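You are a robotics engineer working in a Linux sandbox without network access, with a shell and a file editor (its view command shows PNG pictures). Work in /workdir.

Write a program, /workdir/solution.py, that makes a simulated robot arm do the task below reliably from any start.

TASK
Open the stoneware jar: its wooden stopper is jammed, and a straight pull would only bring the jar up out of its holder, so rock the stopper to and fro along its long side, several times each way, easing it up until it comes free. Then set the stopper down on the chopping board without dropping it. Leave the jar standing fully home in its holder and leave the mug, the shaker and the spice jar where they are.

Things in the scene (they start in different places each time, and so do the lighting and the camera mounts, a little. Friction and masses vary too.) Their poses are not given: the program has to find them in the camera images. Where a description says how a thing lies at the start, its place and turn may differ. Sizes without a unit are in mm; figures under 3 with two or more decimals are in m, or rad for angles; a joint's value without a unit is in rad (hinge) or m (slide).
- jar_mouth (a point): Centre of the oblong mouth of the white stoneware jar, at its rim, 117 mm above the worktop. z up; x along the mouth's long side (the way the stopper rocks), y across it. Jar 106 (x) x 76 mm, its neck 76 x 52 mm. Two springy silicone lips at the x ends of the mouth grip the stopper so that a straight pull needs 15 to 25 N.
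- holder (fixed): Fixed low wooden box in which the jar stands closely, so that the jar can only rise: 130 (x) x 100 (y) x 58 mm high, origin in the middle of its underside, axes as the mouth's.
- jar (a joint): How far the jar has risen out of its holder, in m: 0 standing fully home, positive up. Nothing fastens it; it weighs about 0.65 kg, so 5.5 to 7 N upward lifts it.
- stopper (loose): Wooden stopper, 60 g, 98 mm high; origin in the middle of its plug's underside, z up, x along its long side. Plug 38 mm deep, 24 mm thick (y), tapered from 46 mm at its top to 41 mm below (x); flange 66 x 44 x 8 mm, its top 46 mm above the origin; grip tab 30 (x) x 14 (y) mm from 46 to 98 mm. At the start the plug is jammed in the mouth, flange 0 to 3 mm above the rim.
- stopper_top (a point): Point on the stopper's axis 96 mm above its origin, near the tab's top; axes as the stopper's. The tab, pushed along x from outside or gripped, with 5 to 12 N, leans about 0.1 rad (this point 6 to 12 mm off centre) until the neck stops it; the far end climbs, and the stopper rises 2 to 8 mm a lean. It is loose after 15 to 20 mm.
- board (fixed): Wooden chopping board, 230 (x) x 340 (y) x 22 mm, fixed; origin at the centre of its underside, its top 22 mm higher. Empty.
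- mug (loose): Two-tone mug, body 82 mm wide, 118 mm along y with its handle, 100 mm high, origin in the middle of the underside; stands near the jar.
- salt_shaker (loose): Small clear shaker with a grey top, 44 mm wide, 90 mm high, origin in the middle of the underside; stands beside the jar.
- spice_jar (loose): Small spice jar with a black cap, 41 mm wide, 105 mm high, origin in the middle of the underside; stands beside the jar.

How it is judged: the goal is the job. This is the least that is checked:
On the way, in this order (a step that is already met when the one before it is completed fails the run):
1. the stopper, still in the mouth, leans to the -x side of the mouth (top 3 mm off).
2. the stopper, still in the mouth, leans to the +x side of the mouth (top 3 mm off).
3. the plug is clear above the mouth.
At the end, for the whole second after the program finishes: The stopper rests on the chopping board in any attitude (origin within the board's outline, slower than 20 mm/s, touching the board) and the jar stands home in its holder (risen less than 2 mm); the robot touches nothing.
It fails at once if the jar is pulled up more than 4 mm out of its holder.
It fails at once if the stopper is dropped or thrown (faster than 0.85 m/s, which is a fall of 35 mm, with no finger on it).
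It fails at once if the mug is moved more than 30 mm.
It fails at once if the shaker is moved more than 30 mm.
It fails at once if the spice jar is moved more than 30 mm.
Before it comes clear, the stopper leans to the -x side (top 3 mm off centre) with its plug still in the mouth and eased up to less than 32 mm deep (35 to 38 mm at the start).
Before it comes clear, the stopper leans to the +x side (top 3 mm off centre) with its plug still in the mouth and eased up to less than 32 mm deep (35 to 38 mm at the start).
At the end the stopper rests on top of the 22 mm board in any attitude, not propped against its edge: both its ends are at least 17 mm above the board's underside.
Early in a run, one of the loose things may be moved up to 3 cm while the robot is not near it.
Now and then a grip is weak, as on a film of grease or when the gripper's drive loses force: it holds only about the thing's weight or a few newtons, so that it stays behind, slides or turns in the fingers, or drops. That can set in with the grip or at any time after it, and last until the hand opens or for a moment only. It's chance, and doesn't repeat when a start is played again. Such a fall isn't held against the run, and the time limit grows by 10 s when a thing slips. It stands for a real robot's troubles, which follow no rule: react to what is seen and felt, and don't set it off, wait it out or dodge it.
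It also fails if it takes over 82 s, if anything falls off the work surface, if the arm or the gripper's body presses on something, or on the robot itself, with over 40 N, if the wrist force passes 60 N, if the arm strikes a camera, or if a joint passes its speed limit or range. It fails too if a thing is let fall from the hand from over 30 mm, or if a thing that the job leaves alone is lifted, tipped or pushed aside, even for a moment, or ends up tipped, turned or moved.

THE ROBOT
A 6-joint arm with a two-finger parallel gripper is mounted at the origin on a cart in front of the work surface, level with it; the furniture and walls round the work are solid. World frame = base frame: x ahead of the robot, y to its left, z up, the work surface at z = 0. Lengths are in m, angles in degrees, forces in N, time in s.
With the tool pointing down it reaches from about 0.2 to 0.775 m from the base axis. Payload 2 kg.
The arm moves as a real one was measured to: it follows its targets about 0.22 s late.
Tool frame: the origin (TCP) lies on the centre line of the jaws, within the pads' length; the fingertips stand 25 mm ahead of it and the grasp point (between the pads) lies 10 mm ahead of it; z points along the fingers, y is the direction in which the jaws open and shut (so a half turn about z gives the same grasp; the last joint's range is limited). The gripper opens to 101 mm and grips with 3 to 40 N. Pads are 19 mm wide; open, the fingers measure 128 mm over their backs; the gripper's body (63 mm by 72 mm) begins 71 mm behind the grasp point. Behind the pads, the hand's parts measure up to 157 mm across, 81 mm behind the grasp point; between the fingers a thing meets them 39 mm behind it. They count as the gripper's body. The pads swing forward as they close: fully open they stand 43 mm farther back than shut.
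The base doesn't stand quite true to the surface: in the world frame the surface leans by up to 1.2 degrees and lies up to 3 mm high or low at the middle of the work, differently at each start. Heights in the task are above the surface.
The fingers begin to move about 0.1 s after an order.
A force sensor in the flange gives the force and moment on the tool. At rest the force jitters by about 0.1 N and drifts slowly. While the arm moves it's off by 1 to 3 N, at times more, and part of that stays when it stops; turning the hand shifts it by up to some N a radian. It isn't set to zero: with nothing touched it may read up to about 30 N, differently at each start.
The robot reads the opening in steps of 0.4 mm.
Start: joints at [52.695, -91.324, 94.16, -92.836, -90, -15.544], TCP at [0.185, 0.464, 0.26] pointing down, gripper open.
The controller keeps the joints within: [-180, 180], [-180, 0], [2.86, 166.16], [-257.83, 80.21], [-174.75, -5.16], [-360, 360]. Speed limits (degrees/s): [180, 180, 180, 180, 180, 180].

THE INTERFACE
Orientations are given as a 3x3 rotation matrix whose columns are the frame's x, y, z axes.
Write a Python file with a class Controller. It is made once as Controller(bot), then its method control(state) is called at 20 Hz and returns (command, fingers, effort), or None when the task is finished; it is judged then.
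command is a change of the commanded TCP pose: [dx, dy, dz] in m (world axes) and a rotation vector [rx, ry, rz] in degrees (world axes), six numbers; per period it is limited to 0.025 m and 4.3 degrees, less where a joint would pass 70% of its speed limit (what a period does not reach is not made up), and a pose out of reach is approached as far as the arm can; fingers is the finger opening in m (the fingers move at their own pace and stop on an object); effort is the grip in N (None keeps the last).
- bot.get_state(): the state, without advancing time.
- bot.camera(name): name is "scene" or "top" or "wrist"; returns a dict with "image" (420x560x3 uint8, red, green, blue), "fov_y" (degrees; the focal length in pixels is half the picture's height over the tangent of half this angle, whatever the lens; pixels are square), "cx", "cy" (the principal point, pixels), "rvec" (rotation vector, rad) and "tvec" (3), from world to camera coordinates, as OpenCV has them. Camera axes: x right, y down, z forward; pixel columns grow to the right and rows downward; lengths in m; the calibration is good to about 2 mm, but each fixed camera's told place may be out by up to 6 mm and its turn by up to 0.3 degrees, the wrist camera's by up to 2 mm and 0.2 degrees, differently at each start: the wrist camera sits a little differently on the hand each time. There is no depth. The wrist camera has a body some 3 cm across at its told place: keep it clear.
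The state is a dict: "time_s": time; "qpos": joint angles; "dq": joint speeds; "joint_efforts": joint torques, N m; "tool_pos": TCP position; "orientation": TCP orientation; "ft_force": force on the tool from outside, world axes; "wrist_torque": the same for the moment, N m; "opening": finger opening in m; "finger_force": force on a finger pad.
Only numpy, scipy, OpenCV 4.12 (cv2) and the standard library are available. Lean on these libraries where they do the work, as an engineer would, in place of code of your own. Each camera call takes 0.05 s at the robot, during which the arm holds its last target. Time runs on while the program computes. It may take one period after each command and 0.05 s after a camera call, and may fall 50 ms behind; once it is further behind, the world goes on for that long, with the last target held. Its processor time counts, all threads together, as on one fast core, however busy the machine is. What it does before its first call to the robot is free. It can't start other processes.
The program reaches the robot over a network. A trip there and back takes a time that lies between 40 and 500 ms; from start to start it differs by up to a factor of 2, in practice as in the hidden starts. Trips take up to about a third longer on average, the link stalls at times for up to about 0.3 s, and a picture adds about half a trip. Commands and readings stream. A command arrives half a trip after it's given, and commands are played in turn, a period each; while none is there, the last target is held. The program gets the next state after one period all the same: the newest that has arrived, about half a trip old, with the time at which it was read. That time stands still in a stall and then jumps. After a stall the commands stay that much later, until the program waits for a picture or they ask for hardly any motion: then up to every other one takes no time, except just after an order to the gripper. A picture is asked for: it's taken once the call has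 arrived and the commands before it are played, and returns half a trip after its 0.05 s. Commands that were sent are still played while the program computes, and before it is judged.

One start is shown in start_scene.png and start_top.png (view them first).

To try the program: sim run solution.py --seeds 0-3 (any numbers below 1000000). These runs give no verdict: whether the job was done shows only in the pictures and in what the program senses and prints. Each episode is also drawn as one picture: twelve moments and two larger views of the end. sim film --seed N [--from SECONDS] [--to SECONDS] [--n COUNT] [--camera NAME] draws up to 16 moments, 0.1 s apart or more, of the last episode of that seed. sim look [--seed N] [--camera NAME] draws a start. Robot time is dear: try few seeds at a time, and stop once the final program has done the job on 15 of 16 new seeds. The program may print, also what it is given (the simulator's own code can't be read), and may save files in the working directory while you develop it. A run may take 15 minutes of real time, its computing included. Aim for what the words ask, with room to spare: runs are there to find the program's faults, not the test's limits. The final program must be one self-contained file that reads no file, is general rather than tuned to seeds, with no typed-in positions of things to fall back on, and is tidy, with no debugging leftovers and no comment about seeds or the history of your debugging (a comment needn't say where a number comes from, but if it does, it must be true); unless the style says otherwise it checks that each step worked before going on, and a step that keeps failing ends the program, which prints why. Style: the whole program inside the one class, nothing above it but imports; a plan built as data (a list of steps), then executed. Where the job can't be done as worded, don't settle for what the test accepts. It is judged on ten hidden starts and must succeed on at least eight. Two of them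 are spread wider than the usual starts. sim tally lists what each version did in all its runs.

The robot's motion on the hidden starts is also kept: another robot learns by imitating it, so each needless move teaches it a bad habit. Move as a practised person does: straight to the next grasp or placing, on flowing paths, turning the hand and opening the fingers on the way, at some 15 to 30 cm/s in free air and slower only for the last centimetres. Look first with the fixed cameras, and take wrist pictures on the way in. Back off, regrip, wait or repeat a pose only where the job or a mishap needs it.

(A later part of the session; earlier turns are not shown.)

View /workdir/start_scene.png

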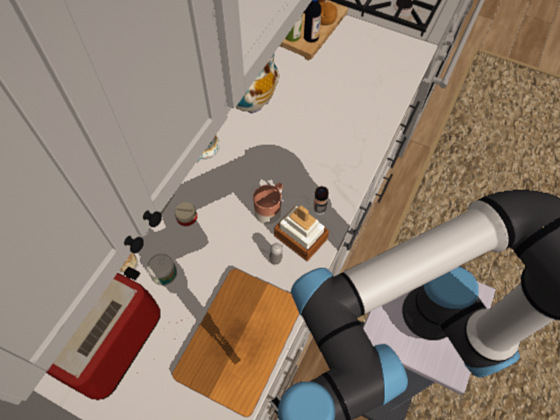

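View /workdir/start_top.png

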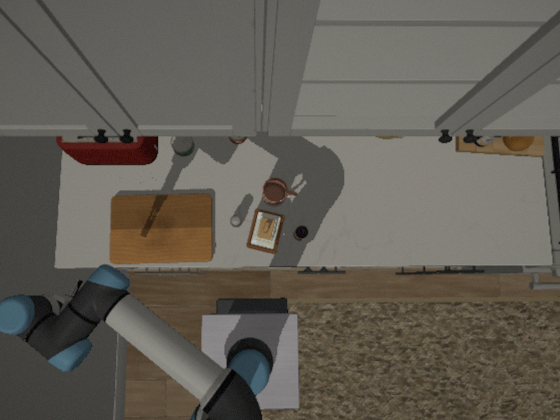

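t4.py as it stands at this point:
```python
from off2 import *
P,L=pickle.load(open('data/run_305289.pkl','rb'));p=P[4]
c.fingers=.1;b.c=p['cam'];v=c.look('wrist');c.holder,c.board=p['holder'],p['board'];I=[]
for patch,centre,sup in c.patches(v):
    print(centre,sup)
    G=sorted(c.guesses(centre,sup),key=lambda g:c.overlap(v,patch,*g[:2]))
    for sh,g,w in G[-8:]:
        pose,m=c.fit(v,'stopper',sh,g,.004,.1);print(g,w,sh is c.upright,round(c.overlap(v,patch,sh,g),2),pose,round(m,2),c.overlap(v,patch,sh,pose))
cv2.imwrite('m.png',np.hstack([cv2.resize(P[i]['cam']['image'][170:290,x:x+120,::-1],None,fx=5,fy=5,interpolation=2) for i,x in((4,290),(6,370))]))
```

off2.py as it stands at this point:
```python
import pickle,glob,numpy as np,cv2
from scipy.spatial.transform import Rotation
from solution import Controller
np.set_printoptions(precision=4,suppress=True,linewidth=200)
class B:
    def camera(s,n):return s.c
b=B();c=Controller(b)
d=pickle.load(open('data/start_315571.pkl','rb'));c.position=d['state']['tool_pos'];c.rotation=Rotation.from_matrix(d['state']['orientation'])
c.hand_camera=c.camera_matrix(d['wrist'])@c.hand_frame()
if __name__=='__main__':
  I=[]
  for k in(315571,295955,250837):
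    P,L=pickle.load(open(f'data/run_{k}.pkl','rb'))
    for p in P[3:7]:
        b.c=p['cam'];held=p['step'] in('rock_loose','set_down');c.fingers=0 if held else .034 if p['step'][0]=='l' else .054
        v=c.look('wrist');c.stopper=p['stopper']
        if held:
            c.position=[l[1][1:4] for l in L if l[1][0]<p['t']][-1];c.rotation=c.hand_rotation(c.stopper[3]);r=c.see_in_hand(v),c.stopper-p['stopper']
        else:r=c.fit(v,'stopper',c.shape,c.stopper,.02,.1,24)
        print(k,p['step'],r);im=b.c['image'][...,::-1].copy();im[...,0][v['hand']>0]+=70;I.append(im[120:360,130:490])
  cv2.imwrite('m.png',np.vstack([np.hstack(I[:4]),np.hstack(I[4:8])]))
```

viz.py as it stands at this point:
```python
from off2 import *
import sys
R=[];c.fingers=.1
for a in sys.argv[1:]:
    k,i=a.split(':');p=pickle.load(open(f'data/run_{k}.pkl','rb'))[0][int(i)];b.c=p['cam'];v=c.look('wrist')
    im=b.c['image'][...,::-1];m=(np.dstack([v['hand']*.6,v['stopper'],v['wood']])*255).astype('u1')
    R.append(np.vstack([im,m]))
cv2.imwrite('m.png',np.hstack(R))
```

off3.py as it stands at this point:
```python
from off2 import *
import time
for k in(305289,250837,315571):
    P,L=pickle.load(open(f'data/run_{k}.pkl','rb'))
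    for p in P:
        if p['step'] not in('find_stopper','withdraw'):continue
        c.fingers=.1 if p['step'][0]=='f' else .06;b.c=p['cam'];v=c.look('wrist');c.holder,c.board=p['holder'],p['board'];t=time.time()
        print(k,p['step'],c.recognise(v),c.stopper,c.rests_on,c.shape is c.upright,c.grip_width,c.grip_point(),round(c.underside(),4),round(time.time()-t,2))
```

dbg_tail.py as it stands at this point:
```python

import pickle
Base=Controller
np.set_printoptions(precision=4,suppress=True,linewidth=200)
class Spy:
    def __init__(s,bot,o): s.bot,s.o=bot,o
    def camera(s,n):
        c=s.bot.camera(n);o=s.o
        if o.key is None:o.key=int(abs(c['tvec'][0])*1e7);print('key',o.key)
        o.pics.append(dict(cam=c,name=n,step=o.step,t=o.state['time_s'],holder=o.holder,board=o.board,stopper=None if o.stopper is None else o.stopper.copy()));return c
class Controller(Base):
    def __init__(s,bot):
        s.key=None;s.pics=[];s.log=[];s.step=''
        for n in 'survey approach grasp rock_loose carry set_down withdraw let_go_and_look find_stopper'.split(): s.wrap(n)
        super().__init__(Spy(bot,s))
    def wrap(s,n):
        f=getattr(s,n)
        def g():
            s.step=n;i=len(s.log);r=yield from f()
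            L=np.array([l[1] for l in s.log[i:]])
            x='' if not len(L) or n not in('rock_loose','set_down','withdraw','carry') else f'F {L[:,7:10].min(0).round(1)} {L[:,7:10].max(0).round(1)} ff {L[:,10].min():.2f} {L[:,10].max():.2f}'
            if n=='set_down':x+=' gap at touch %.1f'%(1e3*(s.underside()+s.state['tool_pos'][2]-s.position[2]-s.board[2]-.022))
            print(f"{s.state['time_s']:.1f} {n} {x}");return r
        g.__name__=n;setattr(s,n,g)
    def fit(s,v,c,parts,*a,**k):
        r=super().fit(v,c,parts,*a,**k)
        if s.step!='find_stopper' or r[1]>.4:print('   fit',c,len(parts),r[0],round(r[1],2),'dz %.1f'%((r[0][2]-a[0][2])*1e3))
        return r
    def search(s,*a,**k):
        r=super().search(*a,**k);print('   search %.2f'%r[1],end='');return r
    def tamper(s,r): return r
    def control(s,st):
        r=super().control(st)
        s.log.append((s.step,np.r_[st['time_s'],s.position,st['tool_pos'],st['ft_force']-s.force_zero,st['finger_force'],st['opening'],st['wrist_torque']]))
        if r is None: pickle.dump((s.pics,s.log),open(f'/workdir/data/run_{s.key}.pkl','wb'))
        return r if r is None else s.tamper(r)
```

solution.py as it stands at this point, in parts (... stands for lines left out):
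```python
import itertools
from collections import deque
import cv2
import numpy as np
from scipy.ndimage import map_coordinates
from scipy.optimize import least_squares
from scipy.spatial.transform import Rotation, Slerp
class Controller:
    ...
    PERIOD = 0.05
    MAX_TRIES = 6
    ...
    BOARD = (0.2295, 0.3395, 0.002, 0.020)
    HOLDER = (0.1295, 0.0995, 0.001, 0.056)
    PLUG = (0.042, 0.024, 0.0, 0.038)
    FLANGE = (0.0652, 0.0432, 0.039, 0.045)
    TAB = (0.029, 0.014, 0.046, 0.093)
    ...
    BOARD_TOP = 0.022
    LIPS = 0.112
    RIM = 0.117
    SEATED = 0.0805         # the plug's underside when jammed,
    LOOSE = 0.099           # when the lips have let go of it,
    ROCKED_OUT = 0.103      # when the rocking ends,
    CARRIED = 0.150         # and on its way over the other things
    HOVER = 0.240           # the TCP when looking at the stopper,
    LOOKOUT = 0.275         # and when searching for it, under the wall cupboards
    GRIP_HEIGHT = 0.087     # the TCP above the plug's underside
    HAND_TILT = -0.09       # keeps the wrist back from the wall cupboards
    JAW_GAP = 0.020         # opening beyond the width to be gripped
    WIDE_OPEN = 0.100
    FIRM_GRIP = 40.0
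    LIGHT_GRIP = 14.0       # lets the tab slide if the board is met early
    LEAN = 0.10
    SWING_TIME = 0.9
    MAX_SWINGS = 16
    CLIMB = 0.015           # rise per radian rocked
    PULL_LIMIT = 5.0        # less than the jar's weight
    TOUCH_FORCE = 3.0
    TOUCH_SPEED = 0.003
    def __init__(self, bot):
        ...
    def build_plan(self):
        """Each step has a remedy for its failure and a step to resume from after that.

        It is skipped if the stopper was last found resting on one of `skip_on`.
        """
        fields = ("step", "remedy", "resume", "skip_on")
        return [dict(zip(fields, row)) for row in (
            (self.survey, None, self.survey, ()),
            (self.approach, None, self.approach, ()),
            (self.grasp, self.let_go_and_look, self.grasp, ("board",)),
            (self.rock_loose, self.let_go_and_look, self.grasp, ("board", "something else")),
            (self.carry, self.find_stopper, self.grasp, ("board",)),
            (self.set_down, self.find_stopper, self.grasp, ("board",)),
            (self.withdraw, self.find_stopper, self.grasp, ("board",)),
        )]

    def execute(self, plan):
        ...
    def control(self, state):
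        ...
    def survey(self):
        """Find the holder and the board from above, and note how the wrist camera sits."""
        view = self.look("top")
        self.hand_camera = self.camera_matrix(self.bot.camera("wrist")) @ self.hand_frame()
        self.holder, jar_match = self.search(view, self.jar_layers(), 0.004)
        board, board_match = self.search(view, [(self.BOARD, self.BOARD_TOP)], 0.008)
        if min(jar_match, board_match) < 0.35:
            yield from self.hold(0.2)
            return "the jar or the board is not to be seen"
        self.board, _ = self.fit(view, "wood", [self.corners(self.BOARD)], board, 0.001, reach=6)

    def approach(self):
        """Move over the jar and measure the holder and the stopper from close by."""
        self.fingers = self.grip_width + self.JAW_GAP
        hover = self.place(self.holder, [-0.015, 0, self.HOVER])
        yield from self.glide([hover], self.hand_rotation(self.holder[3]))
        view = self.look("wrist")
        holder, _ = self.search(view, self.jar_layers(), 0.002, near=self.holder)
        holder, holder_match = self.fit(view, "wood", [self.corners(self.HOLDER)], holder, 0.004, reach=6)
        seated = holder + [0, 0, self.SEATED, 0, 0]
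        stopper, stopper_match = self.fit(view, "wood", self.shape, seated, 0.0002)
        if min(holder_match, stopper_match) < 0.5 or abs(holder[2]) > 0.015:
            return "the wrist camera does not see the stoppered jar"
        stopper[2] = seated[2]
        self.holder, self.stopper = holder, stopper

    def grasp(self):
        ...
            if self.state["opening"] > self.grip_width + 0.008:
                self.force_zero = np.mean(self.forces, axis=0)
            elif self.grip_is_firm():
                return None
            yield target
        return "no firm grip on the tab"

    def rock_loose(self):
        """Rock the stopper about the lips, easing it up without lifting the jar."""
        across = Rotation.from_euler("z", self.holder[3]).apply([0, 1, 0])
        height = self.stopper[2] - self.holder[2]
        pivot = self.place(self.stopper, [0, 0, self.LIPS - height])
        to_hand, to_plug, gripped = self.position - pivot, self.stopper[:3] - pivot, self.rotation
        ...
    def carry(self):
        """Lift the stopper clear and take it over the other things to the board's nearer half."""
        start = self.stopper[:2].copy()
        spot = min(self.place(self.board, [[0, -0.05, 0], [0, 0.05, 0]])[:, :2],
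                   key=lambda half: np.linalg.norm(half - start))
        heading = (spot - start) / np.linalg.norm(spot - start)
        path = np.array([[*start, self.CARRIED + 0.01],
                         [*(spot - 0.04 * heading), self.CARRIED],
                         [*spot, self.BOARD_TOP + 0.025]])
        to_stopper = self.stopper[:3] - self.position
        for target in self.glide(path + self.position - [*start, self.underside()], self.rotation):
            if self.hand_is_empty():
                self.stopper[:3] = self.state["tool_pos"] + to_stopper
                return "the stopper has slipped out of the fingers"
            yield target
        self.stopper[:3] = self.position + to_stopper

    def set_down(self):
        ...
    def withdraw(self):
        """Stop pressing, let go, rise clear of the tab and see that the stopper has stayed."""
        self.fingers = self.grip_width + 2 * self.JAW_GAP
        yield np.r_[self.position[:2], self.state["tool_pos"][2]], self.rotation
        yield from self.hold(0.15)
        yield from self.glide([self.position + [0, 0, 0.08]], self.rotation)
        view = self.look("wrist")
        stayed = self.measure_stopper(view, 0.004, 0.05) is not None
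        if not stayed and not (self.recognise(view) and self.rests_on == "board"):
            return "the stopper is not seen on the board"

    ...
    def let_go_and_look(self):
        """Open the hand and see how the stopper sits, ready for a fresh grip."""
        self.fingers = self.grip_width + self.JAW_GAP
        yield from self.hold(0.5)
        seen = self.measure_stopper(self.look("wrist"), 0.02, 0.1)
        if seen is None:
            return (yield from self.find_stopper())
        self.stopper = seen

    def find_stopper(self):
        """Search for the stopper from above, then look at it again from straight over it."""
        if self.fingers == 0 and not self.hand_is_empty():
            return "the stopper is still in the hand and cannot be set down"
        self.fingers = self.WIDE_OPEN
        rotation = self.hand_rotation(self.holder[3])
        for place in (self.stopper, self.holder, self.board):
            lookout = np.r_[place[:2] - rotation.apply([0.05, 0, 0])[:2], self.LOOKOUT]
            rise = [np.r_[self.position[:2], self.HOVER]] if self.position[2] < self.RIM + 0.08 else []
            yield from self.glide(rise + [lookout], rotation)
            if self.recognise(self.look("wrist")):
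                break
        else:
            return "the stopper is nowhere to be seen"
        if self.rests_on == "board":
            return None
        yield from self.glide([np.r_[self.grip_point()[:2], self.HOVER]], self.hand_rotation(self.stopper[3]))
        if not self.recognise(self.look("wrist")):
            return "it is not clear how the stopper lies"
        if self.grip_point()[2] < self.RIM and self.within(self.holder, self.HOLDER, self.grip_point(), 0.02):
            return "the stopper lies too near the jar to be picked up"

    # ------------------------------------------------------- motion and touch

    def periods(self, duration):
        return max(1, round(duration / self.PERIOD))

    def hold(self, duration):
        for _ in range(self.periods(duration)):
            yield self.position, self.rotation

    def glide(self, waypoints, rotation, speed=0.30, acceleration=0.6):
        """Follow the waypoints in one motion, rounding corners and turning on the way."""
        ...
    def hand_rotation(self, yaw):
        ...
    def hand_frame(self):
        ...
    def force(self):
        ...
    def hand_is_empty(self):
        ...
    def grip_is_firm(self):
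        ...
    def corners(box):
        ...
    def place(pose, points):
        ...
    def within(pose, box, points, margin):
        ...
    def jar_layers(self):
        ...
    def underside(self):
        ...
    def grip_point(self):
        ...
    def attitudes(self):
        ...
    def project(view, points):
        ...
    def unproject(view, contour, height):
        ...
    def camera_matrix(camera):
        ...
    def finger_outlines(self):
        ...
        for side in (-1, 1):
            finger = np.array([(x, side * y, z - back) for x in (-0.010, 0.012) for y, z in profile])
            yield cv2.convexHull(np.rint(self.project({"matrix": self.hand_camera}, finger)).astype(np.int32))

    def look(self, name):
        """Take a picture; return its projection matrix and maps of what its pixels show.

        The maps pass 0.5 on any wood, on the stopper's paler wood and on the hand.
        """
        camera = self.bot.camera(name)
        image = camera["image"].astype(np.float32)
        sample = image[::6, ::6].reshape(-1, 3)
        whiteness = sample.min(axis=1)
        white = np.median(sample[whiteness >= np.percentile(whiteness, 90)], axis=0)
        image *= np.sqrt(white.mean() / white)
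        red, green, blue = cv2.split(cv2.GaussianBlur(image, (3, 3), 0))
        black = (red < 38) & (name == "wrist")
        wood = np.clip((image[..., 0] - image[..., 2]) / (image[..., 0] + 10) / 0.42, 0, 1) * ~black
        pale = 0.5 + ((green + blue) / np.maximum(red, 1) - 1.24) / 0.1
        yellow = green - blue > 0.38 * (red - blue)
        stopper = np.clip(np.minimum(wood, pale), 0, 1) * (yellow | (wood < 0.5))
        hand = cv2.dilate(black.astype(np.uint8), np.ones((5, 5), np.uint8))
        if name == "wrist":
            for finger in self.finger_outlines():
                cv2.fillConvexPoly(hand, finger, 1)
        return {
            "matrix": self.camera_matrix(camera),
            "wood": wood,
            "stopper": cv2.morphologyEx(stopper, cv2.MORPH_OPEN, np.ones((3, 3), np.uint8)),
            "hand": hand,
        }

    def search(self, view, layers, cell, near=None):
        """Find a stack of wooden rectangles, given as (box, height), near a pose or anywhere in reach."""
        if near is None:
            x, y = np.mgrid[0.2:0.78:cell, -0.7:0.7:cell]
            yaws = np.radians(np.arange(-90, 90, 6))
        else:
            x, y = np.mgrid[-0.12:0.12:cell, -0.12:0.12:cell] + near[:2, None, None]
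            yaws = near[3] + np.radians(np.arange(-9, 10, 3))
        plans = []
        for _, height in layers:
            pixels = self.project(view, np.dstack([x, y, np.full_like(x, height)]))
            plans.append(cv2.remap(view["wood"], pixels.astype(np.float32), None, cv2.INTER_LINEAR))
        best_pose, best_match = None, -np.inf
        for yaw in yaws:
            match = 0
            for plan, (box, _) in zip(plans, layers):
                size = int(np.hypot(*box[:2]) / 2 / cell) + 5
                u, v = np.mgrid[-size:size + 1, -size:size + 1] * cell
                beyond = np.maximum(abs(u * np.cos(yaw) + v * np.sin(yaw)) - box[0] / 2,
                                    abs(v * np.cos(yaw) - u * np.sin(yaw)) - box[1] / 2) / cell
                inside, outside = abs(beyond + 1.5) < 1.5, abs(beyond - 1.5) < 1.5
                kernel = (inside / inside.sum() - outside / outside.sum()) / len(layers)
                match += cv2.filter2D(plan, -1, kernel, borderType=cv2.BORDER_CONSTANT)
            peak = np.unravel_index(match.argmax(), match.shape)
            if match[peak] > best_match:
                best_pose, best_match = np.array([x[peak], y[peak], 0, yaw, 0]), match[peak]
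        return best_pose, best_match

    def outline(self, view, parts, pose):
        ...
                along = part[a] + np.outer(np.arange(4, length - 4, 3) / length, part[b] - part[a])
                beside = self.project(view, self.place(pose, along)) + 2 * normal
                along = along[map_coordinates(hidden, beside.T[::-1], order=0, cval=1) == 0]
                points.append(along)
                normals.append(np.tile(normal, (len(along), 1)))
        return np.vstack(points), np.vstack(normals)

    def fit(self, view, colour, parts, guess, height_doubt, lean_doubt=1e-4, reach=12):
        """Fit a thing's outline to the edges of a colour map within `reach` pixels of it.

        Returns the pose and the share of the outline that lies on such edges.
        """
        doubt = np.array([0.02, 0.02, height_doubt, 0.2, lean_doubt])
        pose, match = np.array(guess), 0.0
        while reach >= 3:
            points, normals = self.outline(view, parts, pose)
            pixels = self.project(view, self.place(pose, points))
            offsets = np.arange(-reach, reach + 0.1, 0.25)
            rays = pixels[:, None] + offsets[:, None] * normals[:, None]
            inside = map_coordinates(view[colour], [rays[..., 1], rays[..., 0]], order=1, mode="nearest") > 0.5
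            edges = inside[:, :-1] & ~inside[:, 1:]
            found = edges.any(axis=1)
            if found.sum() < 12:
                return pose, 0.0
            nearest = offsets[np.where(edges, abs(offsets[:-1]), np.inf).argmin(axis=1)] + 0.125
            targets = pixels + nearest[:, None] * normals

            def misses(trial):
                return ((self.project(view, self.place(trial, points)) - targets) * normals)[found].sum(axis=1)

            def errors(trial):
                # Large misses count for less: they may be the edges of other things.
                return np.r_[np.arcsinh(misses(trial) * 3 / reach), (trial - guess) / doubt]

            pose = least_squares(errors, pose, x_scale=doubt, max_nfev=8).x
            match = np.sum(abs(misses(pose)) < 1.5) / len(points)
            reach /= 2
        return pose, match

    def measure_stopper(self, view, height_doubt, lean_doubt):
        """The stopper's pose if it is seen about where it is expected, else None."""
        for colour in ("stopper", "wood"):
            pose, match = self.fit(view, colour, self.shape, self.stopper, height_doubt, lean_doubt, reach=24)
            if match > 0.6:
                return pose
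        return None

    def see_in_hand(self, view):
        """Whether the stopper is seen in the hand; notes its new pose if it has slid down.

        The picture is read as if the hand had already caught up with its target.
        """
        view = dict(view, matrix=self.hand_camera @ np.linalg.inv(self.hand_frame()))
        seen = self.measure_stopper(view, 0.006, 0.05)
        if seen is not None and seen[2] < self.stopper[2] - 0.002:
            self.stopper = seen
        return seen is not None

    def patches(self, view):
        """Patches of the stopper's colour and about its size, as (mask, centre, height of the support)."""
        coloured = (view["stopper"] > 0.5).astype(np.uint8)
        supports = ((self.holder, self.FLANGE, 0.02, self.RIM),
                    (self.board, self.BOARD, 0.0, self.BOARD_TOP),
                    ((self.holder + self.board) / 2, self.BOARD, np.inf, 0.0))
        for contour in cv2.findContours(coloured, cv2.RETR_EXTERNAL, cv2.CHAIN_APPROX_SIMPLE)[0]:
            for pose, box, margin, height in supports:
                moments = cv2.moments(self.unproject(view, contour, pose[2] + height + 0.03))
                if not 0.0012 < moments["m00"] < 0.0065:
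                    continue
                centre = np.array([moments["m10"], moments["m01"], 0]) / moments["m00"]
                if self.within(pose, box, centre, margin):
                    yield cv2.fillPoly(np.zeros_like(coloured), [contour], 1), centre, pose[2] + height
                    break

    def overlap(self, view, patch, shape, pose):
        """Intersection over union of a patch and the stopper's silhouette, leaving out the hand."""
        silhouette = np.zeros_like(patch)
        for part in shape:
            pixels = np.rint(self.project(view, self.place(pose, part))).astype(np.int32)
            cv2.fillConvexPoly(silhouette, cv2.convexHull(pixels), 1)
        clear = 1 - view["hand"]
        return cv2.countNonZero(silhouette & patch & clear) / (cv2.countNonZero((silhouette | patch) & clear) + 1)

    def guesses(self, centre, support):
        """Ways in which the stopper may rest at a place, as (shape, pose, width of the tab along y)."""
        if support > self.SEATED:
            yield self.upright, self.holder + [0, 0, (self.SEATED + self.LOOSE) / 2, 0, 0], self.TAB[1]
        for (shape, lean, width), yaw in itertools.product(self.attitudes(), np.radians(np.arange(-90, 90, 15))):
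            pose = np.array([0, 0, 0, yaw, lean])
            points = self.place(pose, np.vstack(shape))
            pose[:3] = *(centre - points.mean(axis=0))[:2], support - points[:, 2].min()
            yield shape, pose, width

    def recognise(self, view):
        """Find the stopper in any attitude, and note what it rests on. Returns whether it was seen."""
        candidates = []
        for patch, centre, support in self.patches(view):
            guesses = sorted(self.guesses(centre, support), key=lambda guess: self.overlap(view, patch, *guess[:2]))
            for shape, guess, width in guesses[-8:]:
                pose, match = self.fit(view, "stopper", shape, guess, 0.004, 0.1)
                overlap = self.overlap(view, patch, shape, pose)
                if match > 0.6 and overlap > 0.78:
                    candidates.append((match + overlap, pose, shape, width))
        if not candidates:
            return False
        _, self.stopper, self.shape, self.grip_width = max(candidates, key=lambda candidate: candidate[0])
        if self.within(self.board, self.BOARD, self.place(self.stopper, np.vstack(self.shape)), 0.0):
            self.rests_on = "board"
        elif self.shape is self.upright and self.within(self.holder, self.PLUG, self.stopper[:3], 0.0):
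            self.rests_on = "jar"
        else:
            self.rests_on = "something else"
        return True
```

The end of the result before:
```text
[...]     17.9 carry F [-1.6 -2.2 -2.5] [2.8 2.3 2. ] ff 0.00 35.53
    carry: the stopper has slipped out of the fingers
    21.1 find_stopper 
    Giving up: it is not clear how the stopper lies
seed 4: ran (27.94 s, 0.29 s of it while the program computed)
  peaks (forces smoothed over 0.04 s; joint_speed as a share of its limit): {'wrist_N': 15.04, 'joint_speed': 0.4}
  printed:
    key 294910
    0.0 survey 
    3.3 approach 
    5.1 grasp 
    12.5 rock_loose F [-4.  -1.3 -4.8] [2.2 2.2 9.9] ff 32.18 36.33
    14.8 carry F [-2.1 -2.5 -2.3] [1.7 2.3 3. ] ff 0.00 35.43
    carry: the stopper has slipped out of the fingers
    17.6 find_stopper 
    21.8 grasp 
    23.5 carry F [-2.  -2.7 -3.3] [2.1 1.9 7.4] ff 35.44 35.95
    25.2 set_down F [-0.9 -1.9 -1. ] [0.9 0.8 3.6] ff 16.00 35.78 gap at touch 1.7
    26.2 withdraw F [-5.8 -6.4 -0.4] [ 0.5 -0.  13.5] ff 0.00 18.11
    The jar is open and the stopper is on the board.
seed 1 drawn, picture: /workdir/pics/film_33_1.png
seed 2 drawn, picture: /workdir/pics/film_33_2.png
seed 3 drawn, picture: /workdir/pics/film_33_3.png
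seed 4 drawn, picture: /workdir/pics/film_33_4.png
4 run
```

```bash
cd /workdir; python3 - <<'E'
import pickle,cv2,numpy as np
R=[]
for k in(315571,305289,294910):
    P,L=pickle.load(open(f'data/run_{k}.pkl','rb'))
    R.append(np.hstack([p['cam']['image'][:330,30:530,::-1] for p in P[-4:]]))
cv2.imwrite('m.png',np.vstack(R))
E
sed -i 's/p=P\[4\]/p=P[-1]/; /imwrite/d' t4.py; python3 t4.py
```

View /workdir/m.png

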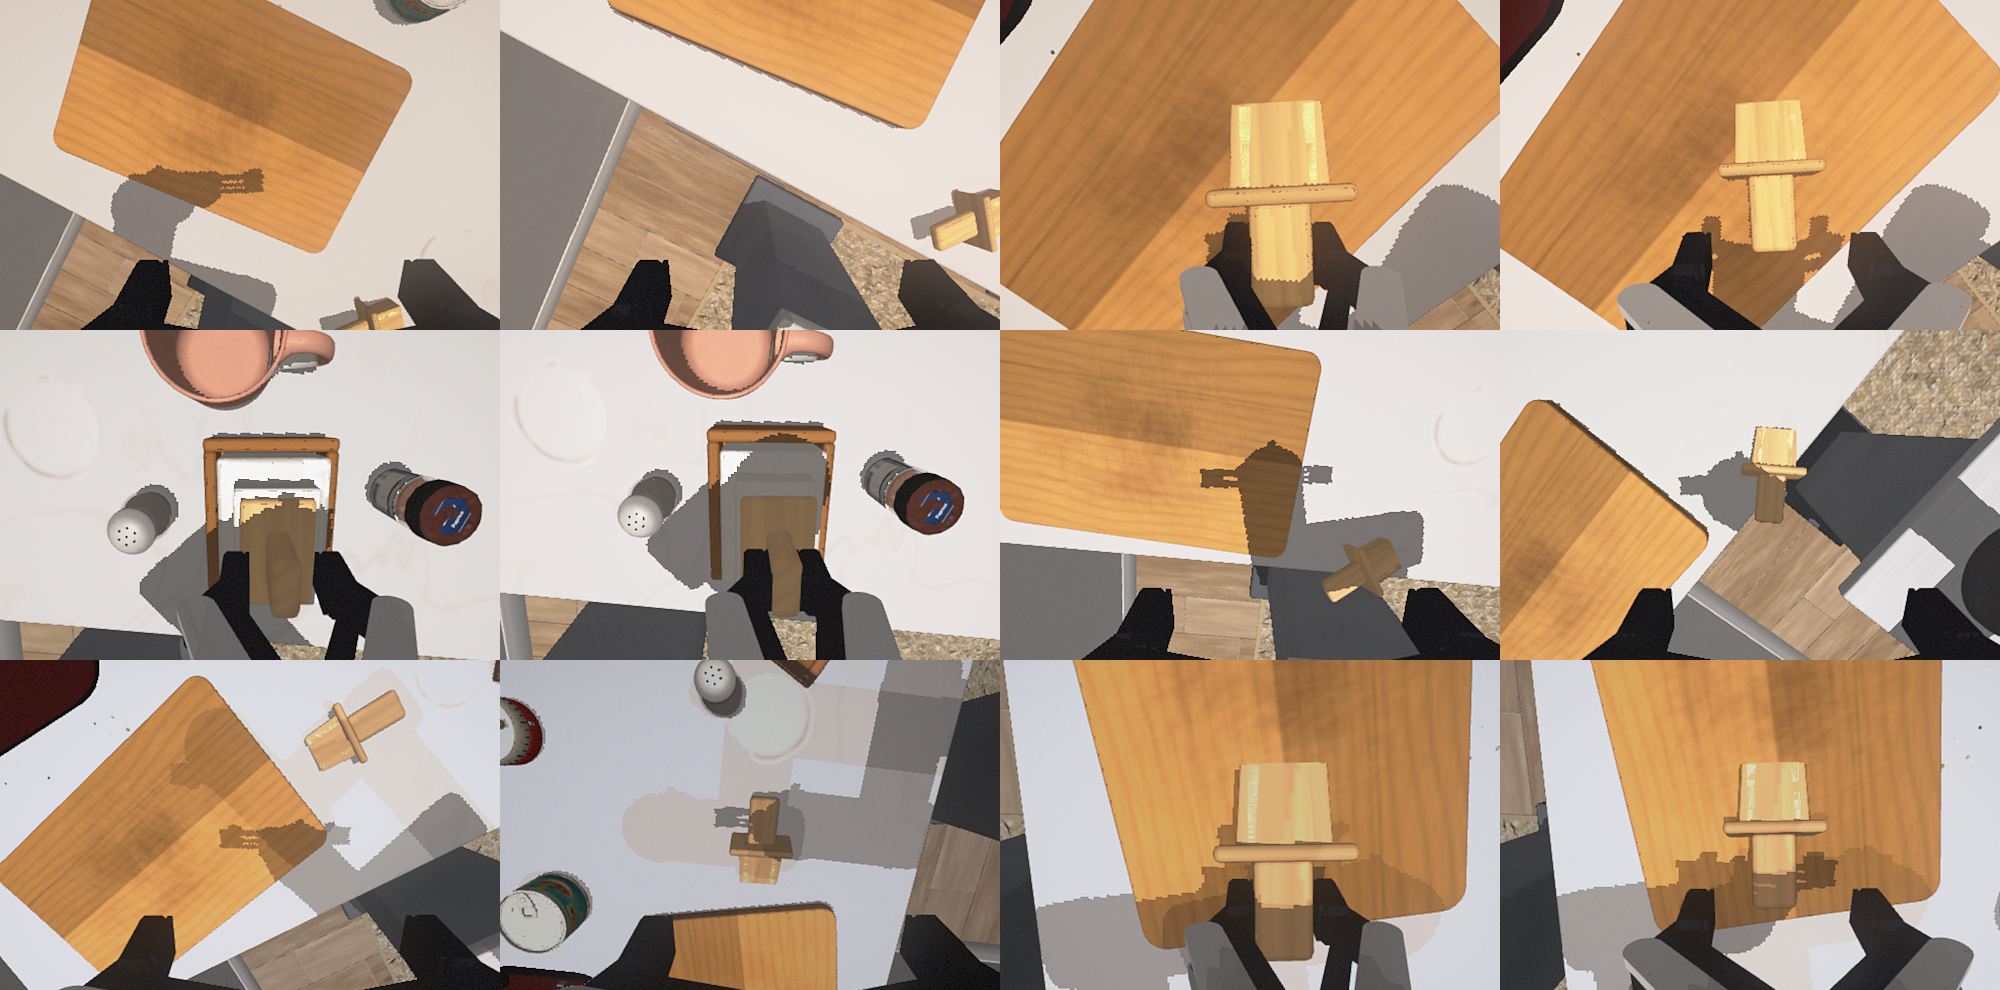

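```bash
cd /workdir; python3 - <<'E'
s=open('solution.py').read()
def R(a,b):
    global s
    assert s.count(a)==1,a
    s=s.replace(a,b)
a=s.index('            if self.recognise(self.look("wrist")):\n                break');b=s.index("    # ------------------------------------------------------- motion")
s=s[:a]+'''            if not self.recognise(self.look("wrist")):
                continue
            if self.rests_on == "board":
                return None
            yield from self.glide([np.r_[self.grip_point()[:2], self.HOVER]], self.hand_rotation(self.stopper[3]))
            view = self.look("wrist")
            seen = self.stopper if self.recognise(view) else self.measure_stopper(view, 0.002, 0.05)
            if seen is None:
                continue
            self.stopper = seen
            if self.grip_point()[2] < self.RIM and self.within(self.holder, self.HOLDER, self.grip_point(), 0.02):
                return "the stopper lies too near the jar to be picked up"
            return None
        return "the stopper is nowhere to be seen"

'''+s[b:]
R('''        for (shape, lean, width), yaw in itertools.product(self.attitudes(), np.radians(np.arange(-90, 90, 15))):
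''','''        yaws = self.rotation.as_euler("xyz")[2] + np.radians(np.arange(-90, 90, 15))
        for (shape, lean, width), yaw in itertools.product(self.attitudes(), yaws):
''')
R('''silhouette, leaving out the hand."""''','''silhouette; what the hand hides counts half."""''')
R('''        clear = 1 - view["hand"]
        return cv2.countNonZero(silhouette & patch & clear) / (cv2.countNonZero((silhouette | patch) & clear) + 1)
''','''        union = cv2.countNonZero(silhouette | patch) - cv2.countNonZero(silhouette & view["hand"] & ~patch) / 2
        return cv2.countNonZero(silhouette & patch) / union
''')
R("overlap > 0.78","overlap > 0.8")
R('''        heading = (spot - start) / np.linalg.norm(spot - start)
''','''        distance = np.linalg.norm(spot - start)
        past_neighbours = start + (spot - start) * min(0.85, 0.23 / distance)
''')
R("[*(spot - 0.04 * heading), self.CARRIED]","[*past_neighbours, self.CARRIED]")
open('solution.py','w').write(s)
E
sed -i 's/305289,250837,315571/305289,250837,315571,294910,204686/' off3.py; python3 off3.py
cat > lean_tail.py <<'E'
def tamper(s,r):
    if s.step=='rock_loose':
        s.k=getattr(s,'k',-99)+1
        if abs(abs(s.stopper[4])-.1)<1e-9 and s.k!=1: s.k=0
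        if s.k==3:
            v=s.look('wrist');p,m=Base.fit(s,v,'stopper',s.shape,s.stopper,.003,.1,24)
            top=s.place(p,[0,0,.096]);J=Rotation.from_euler('z',-s.holder[3])
            print('LEAN %.3f top off %.1f depth %.1f m %.2f'%(p[4],1e3*J.apply(top-s.holder[:3])[0],1e3*(s.holder[2]+.117-p[2]),m))
    return r
Controller.tamper=tamper
E
cat solution.py dbg_tail.py lean_tail.py > lean.py; sim run lean.py --seeds 8-9 | grep -v 'search\|fit '
```

```text
seed 8: ran (42.0 s, 0.25 s of it while the program computed)
  peaks (forces smoothed over 0.04 s; joint_speed as a share of its limit): {'wrist_N': 20.13, 'joint_speed': 0.3}
  printed:
    key 334168
    0.0 survey 
    3.6 approach 
    5.6 grasp 
    5.9 rock_loose F [-1.2  1.5  2.9] [-0.1  1.6  5.6] ff 32.34 35.24
    rock_loose: the grip has gone weak
    6.4 let_go_and_look 
    7.9 grasp 
    8.1 rock_loose F [-1.5  0.3  0.1] [-0.3  3.6  2.3] ff 34.55 35.31
    rock_loose: the grip has gone weak
    8.6 let_go_and_look 
    10.0 grasp 
    LEAN -0.119 top off -9.5 depth 45.9 m 0.82
    LEAN 0.014 top off -7.0 depth 46.9 m 0.00
    LEAN -0.122 top off -9.7 depth 41.7 m 0.85
    LEAN 0.035 top off -3.6 depth 39.7 m 0.00
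    LEAN -0.117 top off -9.6 depth 38.0 m 0.85
    LEAN 0.062 top off -3.0 depth 35.7 m 0.00
    LEAN -0.117 top off -9.5 depth 32.5 m 0.84
    LEAN 0.056 top off 2.0 depth 29.5 m 0.18
    LEAN -0.118 top off -9.3 depth 26.0 m 0.84
    LEAN 0.099 top off 3.1 depth 23.6 m 0.00
    LEAN -0.122 top off -8.3 depth 14.0 m 0.87
    LEAN -0.008 top off 2.2 depth 14.7 m 0.00
    LEAN -0.119 top off -8.8 depth 14.2 m 0.85
    29.4 rock_loose F [-13.9  -2.9  -6.1] [ 0.7  4.1 15.2] ff 34.18 37.25
    31.8 carry F [-1.3 -2.8 -3. ] [2.8 2.  0.7] ff 35.70 35.73
    37.6 set_down F [-1.4 -1.5 -1.6] [1.6 1.3 3. ] ff 15.05 35.73 gap at touch -10.2
    38.6 withdraw F [-7.7 -3.  -2.1] [ 0.7  0.6 18.4] ff 0.00 17.73
    withdraw: the stopper is not seen on the board
    39.8 find_stopper 
    The jar is open and the stopper is on the board.
seed 9: ran (24.44 s, 0.13 s of it while the program computed)
  peaks (forces smoothed over 0.04 s; joint_speed as a share of its limit): {'wrist_N': 17.77, 'joint_speed': 0.35}
  printed:
    key 242394
    0.0 survey 
    3.9 approach 
    5.8 grasp 
    LEAN 0.089 top off 7.4 depth 32.0 m 0.98
    LEAN -0.067 top off -4.8 depth 29.5 m 0.98
    LEAN 0.091 top off 7.7 depth 26.2 m 0.98
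    LEAN -0.075 top off -5.4 depth 23.3 m 0.96
    LEAN 0.098 top off 8.5 depth 20.3 m 0.98
    LEAN -0.083 top off -6.4 depth 17.5 m 0.93
    LEAN 0.099 top off 9.1 depth 14.1 m 0.98
    16.1 rock_loose F [-2.8 -1.2 -4.6] [1.9 6.3 6.8] ff 34.40 36.30
    19.1 carry F [-3.2 -3.6 -2.4] [2.  2.7 0.6] ff 35.59 35.60
    21.6 set_down F [-1.3 -1.3 -0.9] [1.  1.2 3.1] ff 14.59 35.60 gap at touch 0.3
    22.5 withdraw F [-6.4 -0.4 -0.7] [ 1.   1.2 17.3] ff 0.00 17.36
    The jar is open and the stopper is on the board.
seed 8 drawn, picture: /workdir/pics/film_35_8.png
seed 9 drawn, picture: /workdir/pics/film_35_9.png
2 run
Traceback (most recent call last):
  File "/workdir/off3.py", line 8, in <module>
    print(k,p['step'],c.recognise(v),c.stopper,c.rests_on,c.shape is c.upright,c.grip_width,c.grip_point(),round(c.underside(),4),round(time.time()-t,2))
                                                                                            ~~~~~~~~~~~~^^
  File "/workdir/solution.py", line 361, in grip_point
    return self.place(self.stopper, [0, 0, self.GRIP_HEIGHT])
           ~~~~~~~~~~^^^^^^^^^^^^^^^^^^^^^^^^^^^^^^^^^^^^^^^^
  File "/workdir/solution.py", line 344, in place
    return points @ Rotation.from_euler("yz", [pose[4], pose[3]]).as_matrix().T + pose[:3]
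                                               ~~~~^^^
TypeError: 'NoneType' object is not subscriptable
```

```bash
cd /workdir; cat > t5.py <<'E'
from off2 import *
import sys
P,L=pickle.load(open(f'data/run_{sys.argv[1]}.pkl','rb'));R=[]
for i in map(int,sys.argv[2:]):
    p=P[i];b.c=p['cam'];c.fingers={'r':0,'s':0,'w':.054,'f':.1}.get(p['step'][0],.034);v=c.look('wrist');c.stopper=p['stopper']
    if c.stopper is None:c.stopper=P[i+1]['holder']+[0,0,.0805,0,0]
    print(p['step'],p['holder'],c.stopper,*[c.fit(v,k,c.shape,c.stopper,.02,.1,24) for k in('stopper','wood')],sep='\n  ')
    im=b.c['image'][...,::-1];m=(np.dstack([v['hand']*.6,v['stopper'],v['wood']])*255).astype('u1')
    R.append(np.vstack([cv2.resize(x[90:310,220:420],None,fx=2,fy=2,interpolation=0) for x in(im,m)]))
cv2.imwrite('m.png',np.hstack(R))
E
python3 t5.py 334168 2 3 4 6 -2
```

View /workdir/m.png

```text
approach
  [ 0.42   -0.156   0.      0.3142  0.    ]
  [ 0.4206 -0.1559  0.0825  0.3419  0.    ]
  (array([ 0.4237, -0.1553,  0.0774,  0.3661, -0.0819]), np.float64(0.33766233766233766))
  (array([ 0.4194, -0.1561,  0.0816,  0.3396,  0.042 ]), np.float64(1.0))
let_go_and_look
  [ 0.4206 -0.1559  0.002   0.3419  0.    ]
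  [ 0.422  -0.155   0.083   0.3445 -0.0322]
  (array([ 0.4204, -0.1563,  0.0694,  0.3529, -0.065 ]), np.float64(0.6031746031746031))
  (array([ 0.4204, -0.155 ,  0.0809,  0.3459, -0.0004]), np.float64(0.9692307692307692))
let_go_and_look
  [ 0.4206 -0.1559  0.002   0.3419  0.    ]
  [ 0.4195 -0.1566  0.0697  0.3529 -0.0419]
  (array([ 0.4215, -0.1565,  0.0689,  0.3597, -0.0959]), np.float64(0.6463414634146342))
  (array([ 0.4209, -0.1554,  0.0807,  0.3589, -0.006 ]), np.float64(0.9864864864864865))
rock_loose
  [ 0.4206 -0.1559  0.002   0.3419  0.    ]
  [ 0.4147 -0.1583  0.075   0.3597  0.0866]
  (array([ 0.4019, -0.157 ,  0.0475,  0.1862,  0.063 ]), 0.0)
  (array([ 0.4195, -0.1562,  0.0886,  0.3516,  0.1313]), np.float64(0.9384615384615385))
withdraw
  [ 0.4206 -0.1559  0.002   0.3419  0.    ]
  [0.4558 0.2073 0.0105 0.3597 0.    ]
  (array([0.453 , 0.2056, 0.0101, 0.3599, 0.0598]), np.float64(0.4431818181818182))
  (array([0.4558, 0.2073, 0.0105, 0.3597, 0.    ]), 0.0)
```

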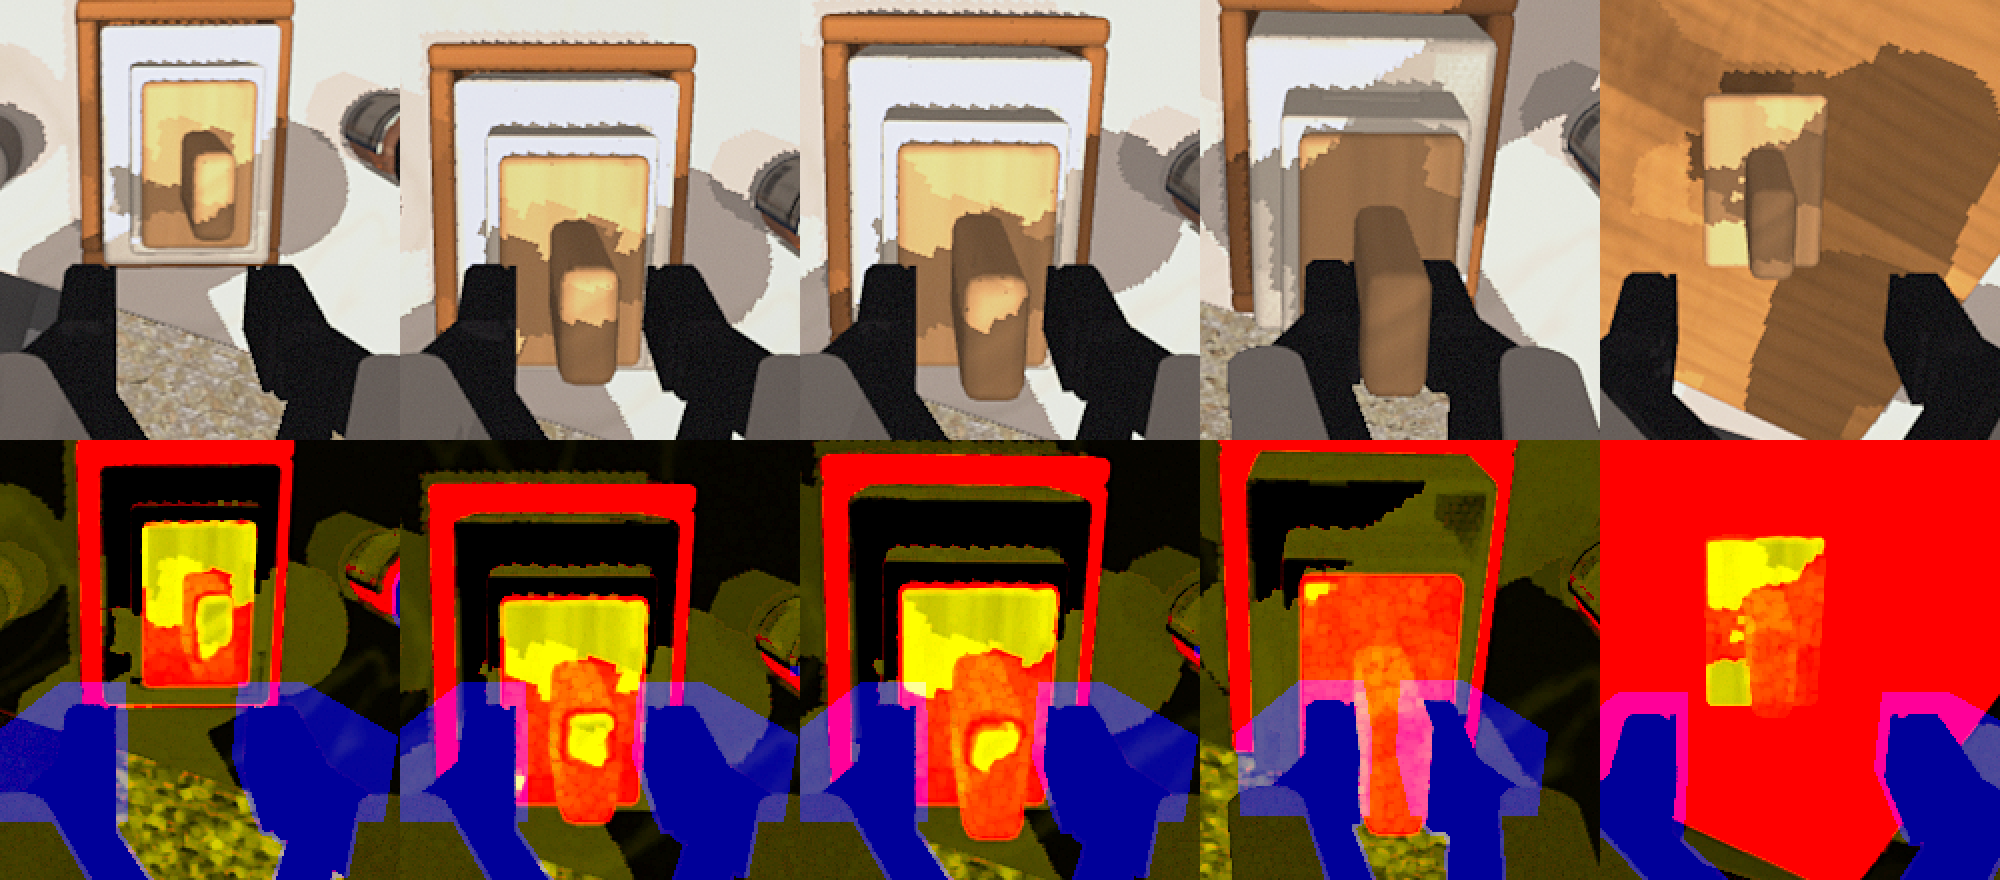

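```bash
cd /workdir; python3 - <<'E'
s=open('solution.py').read()
def R(a,b,n=1):
    global s
    assert s.count(a)==n,(a,s.count(a))
    s=s.replace(a,b)
a=s.index("        wood = np.clip((image");b=s.index("        hand = cv2.dilate")
s=s[:a]+'''        wood = np.clip((image[..., 0] - image[..., 2]) / (image[..., 0] + 10) / 0.42, 0, 1) * ~black
        yellowish = wood * ((green - blue > 0.33 * (red - blue)) | (wood < 0.5))
        paleness = (green + blue) / np.maximum(red, 1)
        pale = [np.minimum(yellowish, 0.5 + 10 * (paleness - least)) for least in (1.24, 1.16, 1.32)]
'''+s[b:]
R('"wood": wood,','"wood": [wood, 0.8 * wood],')
R('"stopper": cv2.morphologyEx(stopper, cv2.MORPH_OPEN, np.ones((3, 3), np.uint8)),','"pale": [cv2.morphologyEx(shade, cv2.MORPH_OPEN, np.ones((3, 3), np.uint8)) for shade in pale],')
R("The maps pass 0.5 on any wood, on the stopper's paler wood and on the hand.","The maps pass 0.5 on any wood, on the stopper's pale wood and on the hand.\n        The woods come in several shades, as the colour of the light varies.")
R('cv2.remap(view["wood"],','cv2.remap(view["wood"][0],')
s=s.replace('self.fit(view, "wood",','self.fit(view, view["wood"],')
R('''    def fit(self, view, colour, parts, guess, height_doubt, lean_doubt=1e-4, reach=12):
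        """Fit a thing's outline to the edges of a colour map within `reach` pixels of it.

        Returns the pose and the share of the outline that lies on such edges.
        """
        doubt = np.array([0.02, 0.02, height_doubt, 0.2, lean_doubt])
''','''    def fit(self, view, shades, parts, guess, height_doubt, lean_doubt=1e-4, reach=12):
        """Fit a thing's outline to the shade that shows it best.

        Returns the pose and the share of the outline that lies on the shade's edges.
        """
        doubt = np.array([0.02, 0.02, height_doubt, 0.2, lean_doubt])
        fits = []
        for shade in shades:
            fits.append(self.fit_edges(view, shade, parts, guess, doubt, reach))
            if fits[-1][1] > 0.92:
                break
        return max(fits, key=lambda fit: fit[1])

    def fit_edges(self, view, shade, parts, guess, doubt, reach):
        """Pull the outline onto the nearest edges within `reach` pixels, then within ever fewer."""
''')
R("map_coordinates(view[colour],","map_coordinates(shade,")
a=s.index("    def measure_stopper");b=s.index("    def see_in_hand")
s=s[:a]+'''    def measure_stopper(self, view, height_doubt, lean_doubt, least_match=0.7):
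        """The stopper's pose if it is seen about where it is expected, else None."""
        pose, match = self.fit(view, view["wood"] + view["pale"], self.shape, self.stopper,
                               height_doubt, lean_doubt, reach=24)
        return pose if match > least_match else None

'''+s[b:]
R("self.measure_stopper(view, 0.004, 0.05) is","self.measure_stopper(view, 0.004, 0.05, least_match=0.5) is")
R('''    def patches(self, view):
        """Patches of the stopper's colour and about its size,''','''    def patches(self, view, shade):
        """Patches of a shade that are about the stopper's size,''')
R('(view["stopper"] > 0.5)','(shade > 0.5)')
a=s.index("    def recognise");b=s.index("        _, self.stopper, self.shape")
s=s[:a]+'''    def candidates(self, view, shade):
        """Stoppers that would explain a patch of the shade, as (score, pose, shape, width of the tab along y)."""
        for patch, centre, support in self.patches(view, shade):
            guesses = sorted(self.guesses(centre, support), key=lambda guess: self.overlap(view, patch, *guess[:2]))
            for shape, guess, width in guesses[-8:]:
                pose, match = self.fit(view, [shade], shape, guess, 0.004, 0.1)
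                overlap = self.overlap(view, patch, shape, pose)
                if match > 0.7 and overlap > 0.8:
                    yield match + overlap, pose, shape, width

    def recognise(self, view):
        """Find the stopper in any attitude, and note what it rests on. Returns whether it was seen."""
        for shade in view["pale"]:
            candidates = list(self.candidates(view, shade))
            if candidates:
                break
        else:
            return False
'''+s[b:]
R('''            return (yield from self.find_stopper())
        self.stopper = seen
''','''            return (yield from self.find_stopper())
        if self.rests_on == "jar":
            seen[2] = max(seen[2], self.holder[2] + self.SEATED)
        self.stopper = seen
''')
open('solution.py','w').write(s)
E
sed -i "s/print('   fit',c,/print('   fit',/" dbg_tail.py
cat > off3.py <<'E'
from off2 import *
import time
for f in sorted(glob.glob('data/run*')):
    P,L=pickle.load(open(f,'rb'))
    for p in P:
        if p['step'] not in('find_stopper','withdraw','let_go_and_look'):continue
        c.stopper=p['stopper'];c.shape=c.upright;c.grip_width=.014;c.rotation=c.hand_rotation(p['holder'][3])
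        c.fingers={'f':.1,'w':.054,'l':.034}[p['step'][0]];b.c=p['cam'];v=c.look('wrist');c.holder,c.board=p['holder'],p['board'];t=time.time()
        if p['step'][0]!='f':print(f[9:15],p['step'],c.fit(v,v['wood']+v['pale'],c.shape,c.stopper,.01,.1,24),round(time.time()-t,2))
        else:print(f[9:15],p['step'],c.recognise(v) and (c.stopper,c.rests_on,c.shape is c.upright,c.grip_width,c.grip_point()),round(time.time()-t,2))
E
python3 off3.py
```

```text
204686 find_stopper (array([ 0.4429,  0.2161,  0.0288, -0.4951, -0.0491]), 'board', True, 0.014, array([0.4392, 0.2181, 0.1157])) 0.47
242394 withdraw (array([0.499 , 0.2724, 0.0168, 0.3352, 0.003 ]), np.float64(1.0)) 0.03
250837 find_stopper (array([ 0.4421,  0.1344,  0.0203, -0.0121,  0.2769]), 'something else', False, 0.029, array([0.3752, 0.1352, 0.0493])) 0.7
250837 find_stopper (array([ 0.4447,  0.1337,  0.0389, -0.0113,  0.0316]), 'something else', False, 0.029, array([0.3752, 0.1345, 0.0516])) 0.3
250837 withdraw (array([ 0.4445,  0.329 ,  0.0105, -0.0152,  0.4989]), np.float64(0.4)) 0.07
294910 find_stopper (array([ 0.4911,  0.1688,  0.0186, -1.5138, -0.2974]), 'something else', False, 0.029, array([0.4949, 0.1025, 0.049 ])) 0.18
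294910 find_stopper (array([ 0.4919,  0.168 ,  0.0143, -1.5181, -0.2291]), 'something else', False, 0.029, array([0.4955, 0.1004, 0.0401])) 0.15
294910 withdraw (array([ 0.483 ,  0.3075, -0.003 ,  1.6244,  0.4425]), np.float64(0.5050505050505051)) 0.1
295955 let_go_and_look (array([ 0.4917, -0.1892,  0.0754, -0.2516, -0.0108]), np.float64(0.984375)) 0.03
295955 withdraw (array([ 0.482 ,  0.1389,  0.0214, -0.2549, -0.0034]), np.float64(1.0)) 0.03
305289 let_go_and_look (array([ 0.4454, -0.1981,  0.0769,  0.1069, -0.0302]), np.float64(0.9855072463768116)) 0.03
305289 find_stopper False 1.06
305289 find_stopper False 0.0
315571 find_stopper False 1.04
315571 find_stopper (array([ 0.3992,  0.0112,  0.0088, -0.7306,  0.2369]), 'something else', False, 0.029, array([0.3488, 0.0563, 0.0351])) 0.37
315571 withdraw (array([ 0.4946,  0.3103,  0.0062, -0.6735,  0.5018]), np.float64(0.5588235294117647)) 0.12
334168 let_go_and_look (array([ 0.4204, -0.155 ,  0.0809,  0.3461, -0.0005]), np.float64(0.9692307692307692)) 0.03
334168 let_go_and_look (array([ 0.4209, -0.1554,  0.0807,  0.3595, -0.0063]), np.float64(0.9866666666666667)) 0.04
334168 withdraw (array([0.4592, 0.2086, 0.0223, 0.3644, 0.0026]), np.float64(1.0)) 0.08
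334168 find_stopper (array([ 0.4603,  0.208 ,  0.0144,  0.3685, -0.0099]), 'board', True, 0.014, array([0.4595, 0.2077, 0.1014])) 0.41
534914 withdraw (array([ 0.4962,  0.2474,  0.0305, -0.3287, -0.005 ]), np.float64(1.0)) 0.03
573942 withdraw (array([ 0.4741,  0.3545,  0.0273, -0.1496,  0.0052]), np.float64(1.0)) 0.03
```

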